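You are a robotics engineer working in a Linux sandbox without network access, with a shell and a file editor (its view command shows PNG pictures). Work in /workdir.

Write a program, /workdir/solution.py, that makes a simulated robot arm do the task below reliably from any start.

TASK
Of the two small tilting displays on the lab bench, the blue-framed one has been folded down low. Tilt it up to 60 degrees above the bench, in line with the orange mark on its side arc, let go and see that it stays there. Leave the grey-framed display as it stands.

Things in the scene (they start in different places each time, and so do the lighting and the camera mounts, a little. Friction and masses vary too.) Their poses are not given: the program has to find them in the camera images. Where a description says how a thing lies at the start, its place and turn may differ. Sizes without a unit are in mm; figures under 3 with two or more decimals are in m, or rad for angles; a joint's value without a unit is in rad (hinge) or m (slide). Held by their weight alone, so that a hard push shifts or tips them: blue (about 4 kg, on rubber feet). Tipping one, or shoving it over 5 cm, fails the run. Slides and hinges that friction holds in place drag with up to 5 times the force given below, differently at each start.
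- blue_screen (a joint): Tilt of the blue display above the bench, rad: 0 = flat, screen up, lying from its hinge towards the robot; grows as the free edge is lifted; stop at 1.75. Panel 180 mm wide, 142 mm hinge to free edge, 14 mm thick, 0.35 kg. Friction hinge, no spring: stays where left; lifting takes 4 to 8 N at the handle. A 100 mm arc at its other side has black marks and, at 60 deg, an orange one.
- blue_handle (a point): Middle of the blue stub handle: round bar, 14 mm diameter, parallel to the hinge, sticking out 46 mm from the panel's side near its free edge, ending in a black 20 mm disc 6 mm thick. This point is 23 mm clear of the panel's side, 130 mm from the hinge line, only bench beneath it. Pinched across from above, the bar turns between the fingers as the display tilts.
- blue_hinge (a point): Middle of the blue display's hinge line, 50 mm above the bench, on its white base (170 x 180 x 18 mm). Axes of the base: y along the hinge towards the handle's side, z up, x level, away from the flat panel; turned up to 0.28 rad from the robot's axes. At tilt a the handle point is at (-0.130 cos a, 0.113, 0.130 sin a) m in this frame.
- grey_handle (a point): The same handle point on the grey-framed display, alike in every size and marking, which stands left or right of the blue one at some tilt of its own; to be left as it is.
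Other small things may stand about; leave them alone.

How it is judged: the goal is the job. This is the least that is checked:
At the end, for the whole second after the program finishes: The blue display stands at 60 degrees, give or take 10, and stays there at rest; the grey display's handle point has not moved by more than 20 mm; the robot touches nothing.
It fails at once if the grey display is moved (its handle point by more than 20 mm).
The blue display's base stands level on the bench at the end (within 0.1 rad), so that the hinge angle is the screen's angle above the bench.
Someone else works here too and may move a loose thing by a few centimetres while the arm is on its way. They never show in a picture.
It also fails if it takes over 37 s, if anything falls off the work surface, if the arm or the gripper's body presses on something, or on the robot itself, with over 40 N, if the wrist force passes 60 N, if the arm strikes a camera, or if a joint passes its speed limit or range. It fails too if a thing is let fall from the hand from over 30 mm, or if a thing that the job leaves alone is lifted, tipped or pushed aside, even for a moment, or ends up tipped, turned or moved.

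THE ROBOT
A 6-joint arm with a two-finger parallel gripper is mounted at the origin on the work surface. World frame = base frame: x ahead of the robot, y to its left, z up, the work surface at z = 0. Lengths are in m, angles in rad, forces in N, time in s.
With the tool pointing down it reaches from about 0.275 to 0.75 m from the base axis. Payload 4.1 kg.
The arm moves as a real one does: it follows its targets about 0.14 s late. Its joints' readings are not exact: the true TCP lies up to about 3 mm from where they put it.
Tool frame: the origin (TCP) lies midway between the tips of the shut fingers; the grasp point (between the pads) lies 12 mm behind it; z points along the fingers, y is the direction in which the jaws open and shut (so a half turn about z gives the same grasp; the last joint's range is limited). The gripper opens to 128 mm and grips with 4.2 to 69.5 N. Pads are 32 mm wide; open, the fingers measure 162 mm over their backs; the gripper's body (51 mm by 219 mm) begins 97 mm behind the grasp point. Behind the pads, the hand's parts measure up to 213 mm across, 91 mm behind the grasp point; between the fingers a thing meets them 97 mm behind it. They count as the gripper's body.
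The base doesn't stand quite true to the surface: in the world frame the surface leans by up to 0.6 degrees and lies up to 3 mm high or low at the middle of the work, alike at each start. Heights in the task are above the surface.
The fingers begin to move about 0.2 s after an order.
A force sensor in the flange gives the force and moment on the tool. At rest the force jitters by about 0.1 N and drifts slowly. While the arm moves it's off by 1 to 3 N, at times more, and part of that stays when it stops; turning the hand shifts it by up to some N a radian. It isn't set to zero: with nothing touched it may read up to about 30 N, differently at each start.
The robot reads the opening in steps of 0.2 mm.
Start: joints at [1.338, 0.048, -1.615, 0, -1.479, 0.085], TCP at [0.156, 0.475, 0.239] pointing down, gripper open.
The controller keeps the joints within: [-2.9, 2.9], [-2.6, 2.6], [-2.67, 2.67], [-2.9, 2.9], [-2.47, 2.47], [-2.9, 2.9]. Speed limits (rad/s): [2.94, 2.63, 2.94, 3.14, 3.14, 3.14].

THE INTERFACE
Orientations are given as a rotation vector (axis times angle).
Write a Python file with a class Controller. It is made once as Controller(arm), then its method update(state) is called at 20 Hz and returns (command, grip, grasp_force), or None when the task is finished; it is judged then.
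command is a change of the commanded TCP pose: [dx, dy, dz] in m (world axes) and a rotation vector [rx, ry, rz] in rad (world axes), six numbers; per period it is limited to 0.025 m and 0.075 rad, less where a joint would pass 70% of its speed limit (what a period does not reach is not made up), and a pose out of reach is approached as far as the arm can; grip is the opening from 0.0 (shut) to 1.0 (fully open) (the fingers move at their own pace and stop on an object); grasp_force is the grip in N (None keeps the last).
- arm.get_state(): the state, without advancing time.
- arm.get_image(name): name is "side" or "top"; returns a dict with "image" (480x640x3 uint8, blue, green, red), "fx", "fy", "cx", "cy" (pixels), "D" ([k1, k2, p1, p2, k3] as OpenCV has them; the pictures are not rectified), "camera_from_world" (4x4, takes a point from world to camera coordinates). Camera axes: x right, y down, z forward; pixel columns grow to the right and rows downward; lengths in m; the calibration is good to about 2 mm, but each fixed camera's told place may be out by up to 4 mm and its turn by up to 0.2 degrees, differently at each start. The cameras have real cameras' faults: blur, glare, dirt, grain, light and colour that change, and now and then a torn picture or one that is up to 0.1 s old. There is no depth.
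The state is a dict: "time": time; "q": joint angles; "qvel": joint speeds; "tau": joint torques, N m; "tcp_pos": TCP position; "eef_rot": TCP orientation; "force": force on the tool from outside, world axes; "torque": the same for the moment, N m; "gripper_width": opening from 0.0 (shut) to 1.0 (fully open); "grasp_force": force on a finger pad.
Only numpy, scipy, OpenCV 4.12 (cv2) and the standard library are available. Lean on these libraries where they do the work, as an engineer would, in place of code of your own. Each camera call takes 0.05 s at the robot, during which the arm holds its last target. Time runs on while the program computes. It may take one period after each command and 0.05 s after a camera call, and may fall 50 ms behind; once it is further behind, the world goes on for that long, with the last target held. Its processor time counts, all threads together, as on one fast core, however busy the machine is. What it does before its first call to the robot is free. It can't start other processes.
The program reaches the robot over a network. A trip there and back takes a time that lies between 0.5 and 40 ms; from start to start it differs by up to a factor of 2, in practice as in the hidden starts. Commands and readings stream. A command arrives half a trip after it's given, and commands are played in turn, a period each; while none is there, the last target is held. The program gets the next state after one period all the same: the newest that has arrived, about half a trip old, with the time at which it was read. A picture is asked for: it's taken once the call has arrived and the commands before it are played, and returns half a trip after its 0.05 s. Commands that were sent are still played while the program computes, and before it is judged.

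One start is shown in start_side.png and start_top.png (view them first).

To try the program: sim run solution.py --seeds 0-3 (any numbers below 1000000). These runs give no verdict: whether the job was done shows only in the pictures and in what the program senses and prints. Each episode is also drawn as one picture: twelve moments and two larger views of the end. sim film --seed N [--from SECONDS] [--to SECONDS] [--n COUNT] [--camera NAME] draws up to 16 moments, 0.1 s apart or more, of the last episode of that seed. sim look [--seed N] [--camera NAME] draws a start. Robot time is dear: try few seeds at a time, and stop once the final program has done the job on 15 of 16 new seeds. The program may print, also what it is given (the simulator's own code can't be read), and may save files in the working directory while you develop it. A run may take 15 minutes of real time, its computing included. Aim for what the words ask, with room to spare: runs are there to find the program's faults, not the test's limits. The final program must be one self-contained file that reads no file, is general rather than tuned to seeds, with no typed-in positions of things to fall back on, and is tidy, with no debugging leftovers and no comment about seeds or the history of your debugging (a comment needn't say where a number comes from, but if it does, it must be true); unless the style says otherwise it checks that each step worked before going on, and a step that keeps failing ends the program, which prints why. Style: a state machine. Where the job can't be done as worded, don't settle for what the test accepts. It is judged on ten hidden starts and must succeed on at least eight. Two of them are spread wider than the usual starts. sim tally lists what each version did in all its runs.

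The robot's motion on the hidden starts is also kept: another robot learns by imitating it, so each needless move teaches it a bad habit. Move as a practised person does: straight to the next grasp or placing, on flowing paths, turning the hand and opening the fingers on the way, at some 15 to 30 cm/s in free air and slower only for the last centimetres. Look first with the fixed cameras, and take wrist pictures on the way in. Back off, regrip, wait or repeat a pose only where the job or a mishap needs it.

View /workdir/start_side.png

View /workdir/start_top.png

```bash
cd /workdir; ls -la; sim --help; sim run --help; sim look --help; nproc; python3 -V
```

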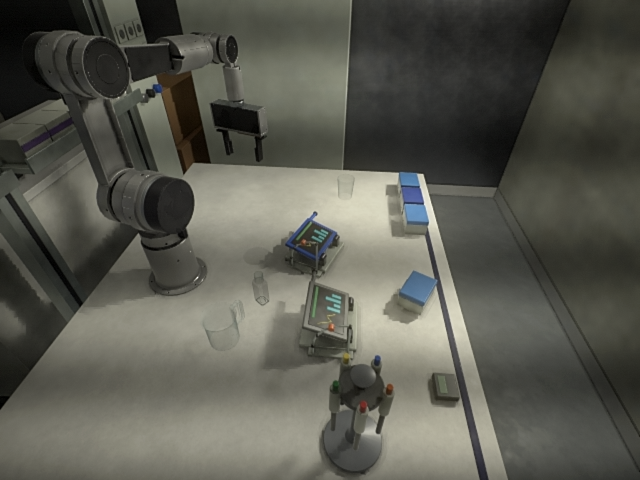

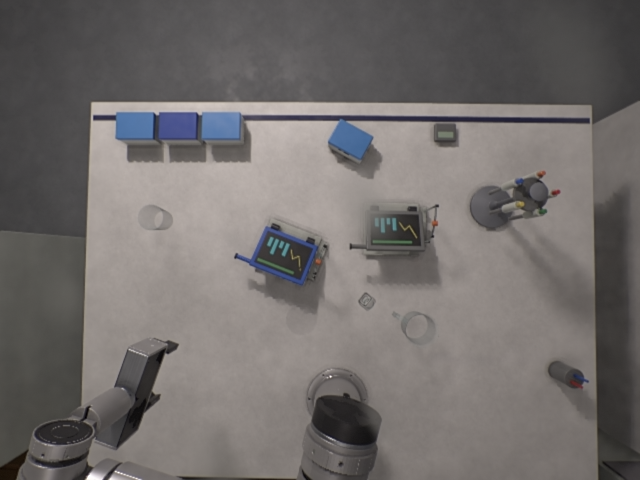

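```text
total 628
drwxr-xr-x  3 agent agent   4096 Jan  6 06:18 .
drwxr-xr-x 23 root  root    4096 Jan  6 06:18 ..
drwxr-xr-x  2 agent agent   4096 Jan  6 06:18 pics
-rw-r--r--  1 agent agent 347153 Jan  1  1970 start_side.png
-rw-r--r--  1 agent agent 278533 Jan  1  1970 start_top.png
usage: sim [-h] {run,look,film,tally} ...

positional arguments:
  {run,look,film,tally}

options:
  -h, --help            show this help message and exit
usage: sim run [-h] [--seeds SEEDS] [--film] program

positional arguments:
  program

options:
  -h, --help     show this help message and exit
  --seeds SEEDS
  --film
usage: sim look [-h] [--seed SEED] [--camera CAMERA]

options:
  -h, --help       show this help message and exit
  --seed SEED
  --camera CAMERA
4
Python 3.13.15
```

```bash
cd /workdir; sim look --seed 1; sim look --seed 2 --camera top; ls -la pics; sim tally; python3 -c "
import cv2
for n,(x,y) in dict(top=(220,180),side=(260,195)).items():
    im=cv2.imread(f'start_{n}.png'); c=im[y:y+(130 if n=='top' else 180),x:x+(240 if n=='top' else 130)]
    cv2.imwrite(f'/tmp/z_{n}.png',cv2.resize(c,None,fx=6,fy=6,interpolation=cv2.INTER_CUBIC))
"
```

View /tmp/z_top.png

View /tmp/z_side.png

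```text
picture: /workdir/pics/look_1.png
picture: /workdir/pics/look_2.png
total 736
drwxr-xr-x 2 agent agent   4096 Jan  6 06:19 .
drwxr-xr-x 3 agent agent   4096 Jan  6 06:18 ..
-rw-r--r-- 1 agent agent 328209 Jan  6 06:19 look_1.png
-rw-r--r-- 1 agent agent 413627 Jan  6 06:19 look_2.png
no runs yet
```

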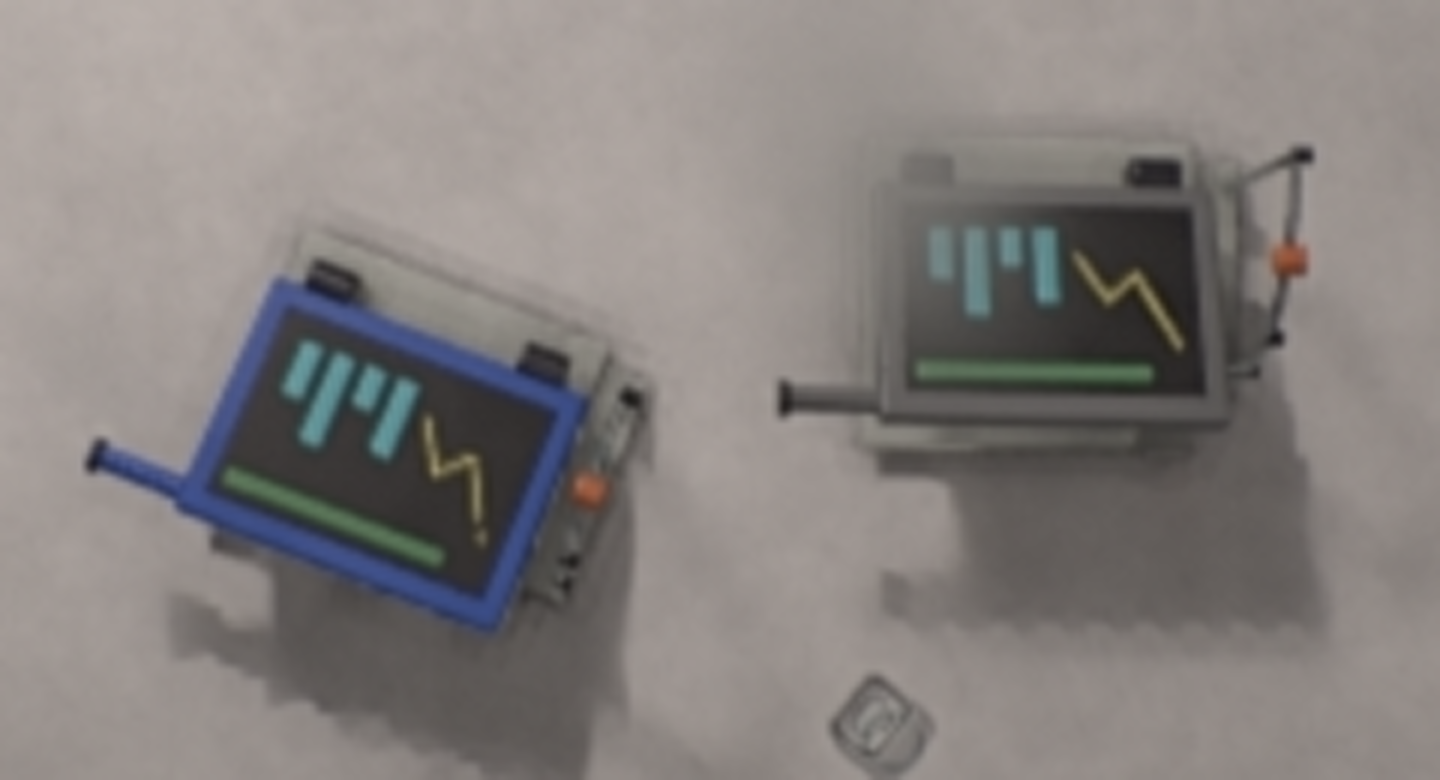

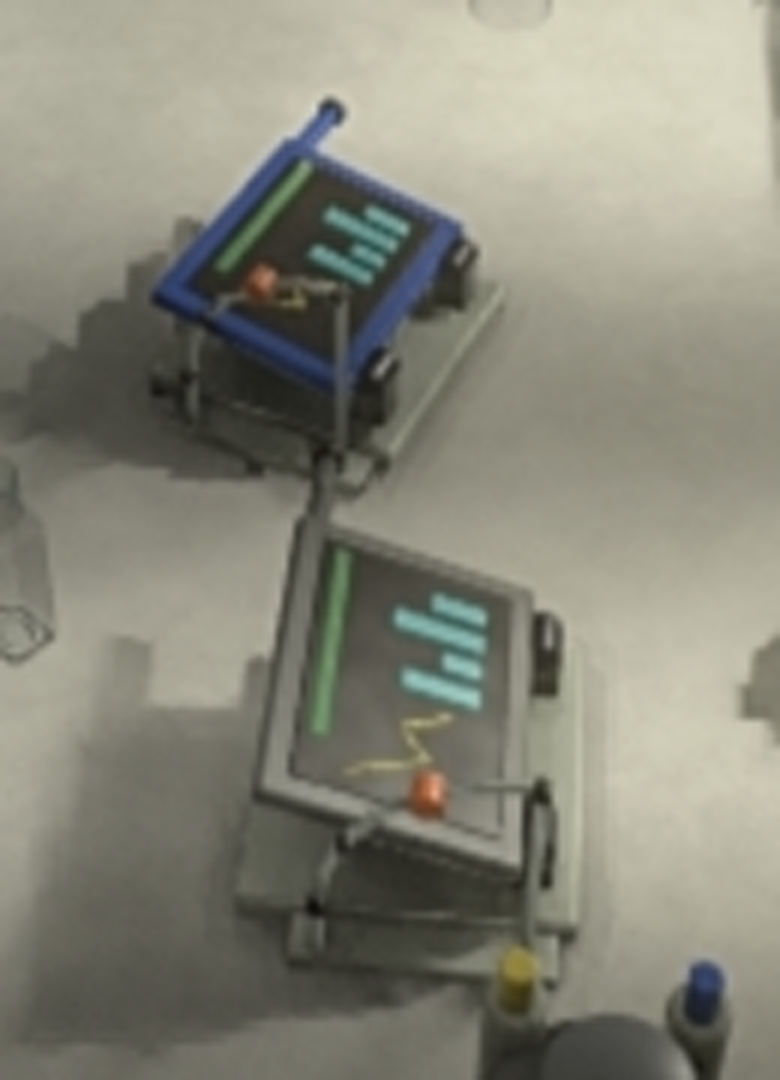

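```bash
cd /workdir; mkdir -p data; cat > capture.py <<'E'
import numpy as np, pickle, os, time
class Controller:
    def __init__(s, arm):
        d={'state':arm.get_state()}
        d['imgs']=[(n,arm.get_image(n)) for n in ('top','side','top','side')]
        k=len(os.listdir('/workdir/data'))
        pickle.dump(d,open(f'/workdir/data/cap_{time.time_ns()}_{os.getpid()}.pkl','wb'))
        print(d['state'])
        for n,i in d['imgs'][:2]: print(n,{k:v for k,v in i.items() if k!='image'})
    def update(s,st): return None
E
sim run capture.py --seeds 0-7 | head -70; ls data pics
```

View /workdir/pics/look_1.png

```text
seed 0: ran (1.63 s)
  peaks (forces smoothed over 0.04 s; joint_speed as a share of its limit): {'wrist_N': 0.03, 'joint_speed': 0.0}
  printed:
    {'time': 0.0, 'q': array([ 1.33788260e+00,  4.81772000e-02, -1.61447229e+00,  9.01229522e-05,
           -1.47894127e+00,  8.48481240e-02]), 'qvel': array([ 4.22796558e-04, -2.04822232e-04,  5.86115535e-05, -8.72545936e-05,
           -1.50603997e-03,  2.53007602e-04]), 'tau': array([-1.37640531e-01, -3.64342419e+01,  3.21708519e+01, -1.40877270e+00,
            4.68741323e-02,  2.20440854e-03]), 'tcp_pos': array([0.15622661, 0.47494595, 0.23851946]), 'eef_rot': array([-2.54487550e+00, -1.84194957e+00,  8.97826888e-05]), 'force': array([  7.9880586 ,  15.50088795, -25.97341724]), 'torque': array([ 0.38786102, -0.48119   , -0.16733044]), 'grasp_force': 0.0, 'gripper_width': 0.9995019455252918}
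    top {'fx': 390.7, 'fy': 390.15, 'cx': 324.14, 'cy': 242.49, 'D': array([-0.05513,  0.06234, -0.00062,  0.00087, -0.02063]), 'camera_from_world': array([[-0.00590878, -0.99995206,  0.00780789,  0.01851445],
           [-0.99694248,  0.00528226, -0.07796014,  0.53851271],
           [ 0.07791516, -0.00824467, -0.9969259 ,  1.24980205],
           [ 0.        ,  0.        ,  0.        ,  1.        ]])}
    side {'fx': 349.56, 'fy': 349.56, 'cx': 319.68666666666667, 'cy': 246.68666666666664, 'D': array([0., 0., 0., 0., 0.]), 'camera_from_world': array([[ 0.99646466,  0.08392343,  0.00387917, -0.5314204 ],
           [ 0.05726388, -0.64468694, -0.76229889,  0.09690671],
           [-0.06147389,  0.75982604, -0.64721353,  1.25378951],
           [ 0.        ,  0.        ,  0.        ,  1.        ]])}
seed 1: ran (1.58 s)
  peaks (forces smoothed over 0.04 s; joint_speed as a share of its limit): {'wrist_N': 0.03, 'joint_speed': 0.0}
  printed:
    {'time': 0.0, 'q': array([ 1.33790679e+00,  4.81993624e-02, -1.61450602e+00,  6.60516030e-05,
           -1.47893444e+00,  8.49120888e-02]), 'qvel': array([-1.14821001e-04,  1.74160652e-04,  1.73276111e-04,  2.03952326e-04,
           -1.00181170e-05,  9.31357499e-04]), 'tau': array([-1.36413880e-01, -3.64416595e+01,  3.21736515e+01, -1.40793265e+00,
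            5.31248714e-02,  5.20936734e-03]), 'tcp_pos': array([0.15622123, 0.47493406, 0.23849364]), 'eef_rot': array([-2.54495076e+00, -1.84193118e+00,  1.23571932e-04]), 'force': array([  2.34918319, -14.6720414 ,  -6.69475289]), 'torque': array([-0.16155709,  0.0559667 , -0.17149733]), 'grasp_force': 0.0, 'gripper_width': 0.9995019455252918}
    top {'fx': 390.7, 'fy': 390.15, 'cx': 324.14, 'cy': 242.49, 'D': array([-0.05513,  0.06234, -0.00062,  0.00087, -0.02063]), 'camera_from_world': array([[-0.02018439, -0.99978677,  0.00435969,  0.0387669 ],
           [-0.99596414,  0.01972541, -0.08755766,  0.53697418],
           [ 0.087453  , -0.00610939, -0.99614991,  1.268488  ],
           [ 0.        ,  0.        ,  0.        ,  1.        ]])}
    side {'fx': 349.56, 'fy': 349.56, 'cx': 319.68666666666667, 'cy': 246.68666666666664, 'D': array([0., 0., 0., 0., 0.]), 'camera_from_world': array([[ 0.99778456,  0.0615351 , -0.02528633, -0.52537553],
           [ 0.02134089, -0.65604894, -0.75441657,  0.12213054],
           [-0.06301217,  0.75220557, -0.65590872,  1.25421339],
           [ 0.        ,  0.        ,  0.        ,  1.        ]])}
seed 2: ran (1.63 s)
  peaks (forces smoothed over 0.04 s; joint_speed as a share of its limit): {'wrist_N': 0.03, 'joint_speed': 0.0}
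  printed:
    {'time': 0.0, 'q': array([ 1.33793934e+00,  4.82001902e-02, -1.61449046e+00,  8.78678385e-05,
           -1.47896075e+00,  8.49314899e-02]), 'qvel': array([-0.00021177, -0.00031123,  0.00133155,  0.00051681, -0.00038672,
           -0.00031865]), 'tau': array([-1.37620210e-01, -3.64466456e+01,  3.21706308e+01, -1.40888546e+00,
            4.73874018e-02, -4.13285846e-03]), 'tcp_pos': array([0.15619647, 0.47493746, 0.23849941]), 'eef_rot': array([-2.54493329e+00, -1.84194016e+00,  1.59635659e-04]), 'force': array([ -0.59592476,  -5.6776246 , -22.26163292]), 'torque': array([ 0.18657994,  0.30681677, -0.08247373]), 'grasp_force': 0.0, 'gripper_width': 0.9995019455252918}
    top {'fx': 390.7, 'fy': 390.15, 'cx': 324.14, 'cy': 242.49, 'D': array([-0.05513,  0.06234, -0.00062,  0.00087, -0.02063]), 'camera_from_world': array([[ 0.01502316, -0.99937704,  0.03193474,  0.00534325],
           [-0.9965071 , -0.01758863, -0.08163484,  0.54099286],
           [ 0.08214567, -0.03059679, -0.99615055,  1.27429986],
           [ 0.        ,  0.        ,  0.        ,  1.        ]])}
    side {'fx': 349.56, 'fy': 349.56, 'cx': 319.68666666666667, 'cy': 246.68666666666664, 'D': array([0., 0., 0., 0., 0.]), 'camera_from_world': array([[ 0.99732552,  0.07282551,  0.00618469, -0.54024469],
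           [ 0.05383736, -0.67477887, -0.73605368,  0.08837592],
           [-0.04943018,  0.73441809, -0.67689492,  1.26240585],
           [ 0.        ,  0.        ,  0.        ,  1.        ]])}
seed 3: ran (1.65 s)
  peaks (forces smoothed over 0.04 s; joint_speed as a share of its limit): {'wrist_N': 0.03, 'joint_speed': 0.0}
  printed:
    {'time': 0.0, 'q': array([ 1.33791588e+00,  4.81958389e-02, -1.61451462e+00,  8.51196318e-05,
           -1.47890189e+00,  8.48993466e-02]), 'qvel': array([-0.0003398 ,  0.00042555,  0.00092224,  0.00067157, -0.00101138,
           -0.00013608]), 'tau': array([-1.42354583e-01, -3.64550229e+01,  3.21693564e+01, -1.40253933e+00,
            5.00566832e-02, -8.69415764e-04]), 'tcp_pos': array([0.1562117 , 0.47494631, 0.23849013]), 'eef_rot': array([-2.54490608e+00, -1.84193780e+00,  1.10359424e-04]), 'force': array([ 7.28445827, -0.0845195 ,  0.57240107]), 'torque': array([-0.00119486, -0.09504688, -0.04863715]), 'grasp_force': 0.0, 'gripper_width': 0.9995019455252918}
    top {'fx': 390.7, 'fy': 390.15, 'cx': 324.14, 'cy': 242.49, 'D': array([-0.05513,  0.06234, -0.00062,  0.00087, -0.02063]), 'camera_from_world': array([[ 0.02329821, -0.9997186 , -0.00446316,  0.03235848],
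           [-0.99833754, -0.02303014, -0.05283728,  0.51718734],
           [ 0.05271962,  0.00568676, -0.99859316,  1.28910234],
           [ 0.        ,  0.        ,  0.        ,  1.        ]])}
    side {'fx': 349.56, 'fy': 349.56, 'cx': 319.68666666666667, 'cy': 246.68666666666664, 'D': array([0., 0., 0., 0., 0.]), 'camera_from_world': array([[ 0.99689991,  0.07862695,  0.00289501, -0.51666449],
           [ 0.05359999, -0.65173057, -0.75655423,  0.10322835],
           [-0.05759879,  0.75436401, -0.65392455,  1.23488659],
           [ 0.        ,  0.        ,  0.        ,  1.        ]])}
seed 4: ran (1.62 s)
  peaks (forces smoothed over 0.04 s; joint_speed as a share of its limit): {'wrist_N': 0.03, 'joint_speed': 0.0}
  printed:
    {'time': 0.0, 'q': array([ 1.33791249e+00,  4.82003805e-02, -1.61449729e+00,  1.04510308e-04,
           -1.47892939e+00,  8.48976981e-02]), 'qvel': array([-5.09369932e-05,  2.21210737e-04,  6.16027363e-04, -1.10715545e-04,
           -1.21662390e-03,  4.37939046e-04]), 'tau': array([-1.38606698e-01, -3.64510345e+01,  3.21693311e+01, -1.40664228e+00,
            4.23286476e-02, -3.15363916e-03]), 'tcp_pos': array([0.15620496, 0.47494391, 0.23849504]), 'eef_rot': array([-2.54490526e+00, -1.84193037e+00,  1.47674617e-04]), 'force': array([-18.06674155,  -1.46082444,  -5.49379721]), 'torque': array([ 0.0173329 ,  0.56619901, -0.19904646]), 'grasp_force': 0.0, 'gripper_width': 0.9995019455252918}
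    top {'fx': 390.7, 'fy': 390.15, 'cx': 324.14, 'cy': 242.49, 'D': array([-0.05513,  0.06234, -0.00062,  0.00087, -0.02063]), 'camera_from_world': array([[ 0.01330612, -0.99987027, -0.00907664,  0.02939903],
           [-0.9957697 , -0.0124251 , -0.09104027,  0.54350608],
           [ 0.09091568,  0.01024963, -0.99580585,  1.27036299],
data:
cap_1799216382135082756_1033.pkl
cap_1799216382478019251_1030.pkl
cap_1799216384529353387_1032.pkl
cap_1799216385014056814_1031.pkl
cap_1799216389975659568_1656.pkl
cap_1799216390605419521_1667.pkl

pics:
look_1.png
look_2.png
```

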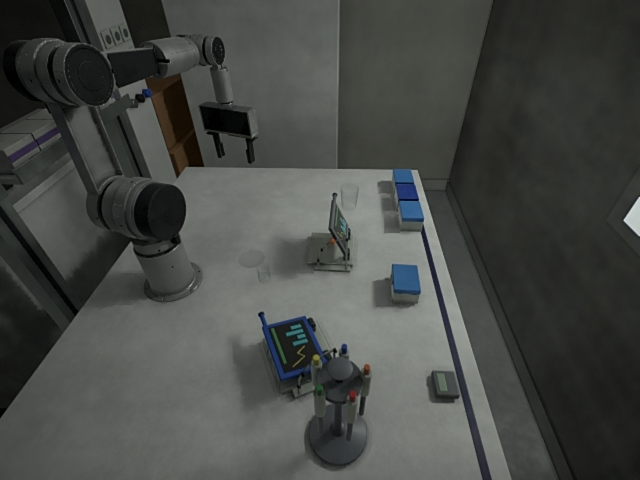

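```bash
cd /workdir; sleep 5; ls data; sim run capture.py --seeds 8-23 > /tmp/cap.log; grep -c ran /tmp/cap.log; ls data | wc -l; sim tally; cat > mont.py <<'E'
import pickle,glob,cv2,numpy as np
fs=sorted(glob.glob('data/cap*'))
for j,(x0,x1,y0,y1) in enumerate([(130,510,130,370),(170,470,130,430)]):
    T=[]
    for k,f in enumerate(fs):
        d=pickle.load(open(f,'rb')); im=d['imgs'][j][1]['image'][y0:y1,x0:x1].copy()
        cv2.putText(im,str(k),(3,15),0,.5,(0,0,255),1); T.append(im)
    n=4 if j==0 else 6
    while len(T)%n: T.append(T[0]*0)
    cv2.imwrite(f'/tmp/m{j}.png',np.vstack([np.hstack(T[i:i+n]) for i in range(0,len(T),n)]))
E
python3 mont.py
```

View /tmp/m0.png

View /tmp/m1.png

```text
cap_1799216382135082756_1033.pkl
cap_1799216382478019251_1030.pkl
cap_1799216384529353387_1032.pkl
cap_1799216385014056814_1031.pkl
cap_1799216389975659568_1656.pkl
cap_1799216390605419521_1667.pkl
cap_1799216392703468131_1877.pkl
cap_1799216393061413861_1880.pkl
16
24
version 1, capture.py: 24 runs, on seeds 0-23; peak wrist force 0 N, highest fall 0 mm, largest shift of a thing to be left alone 0 mm
The program as it stands hasn't run.
```

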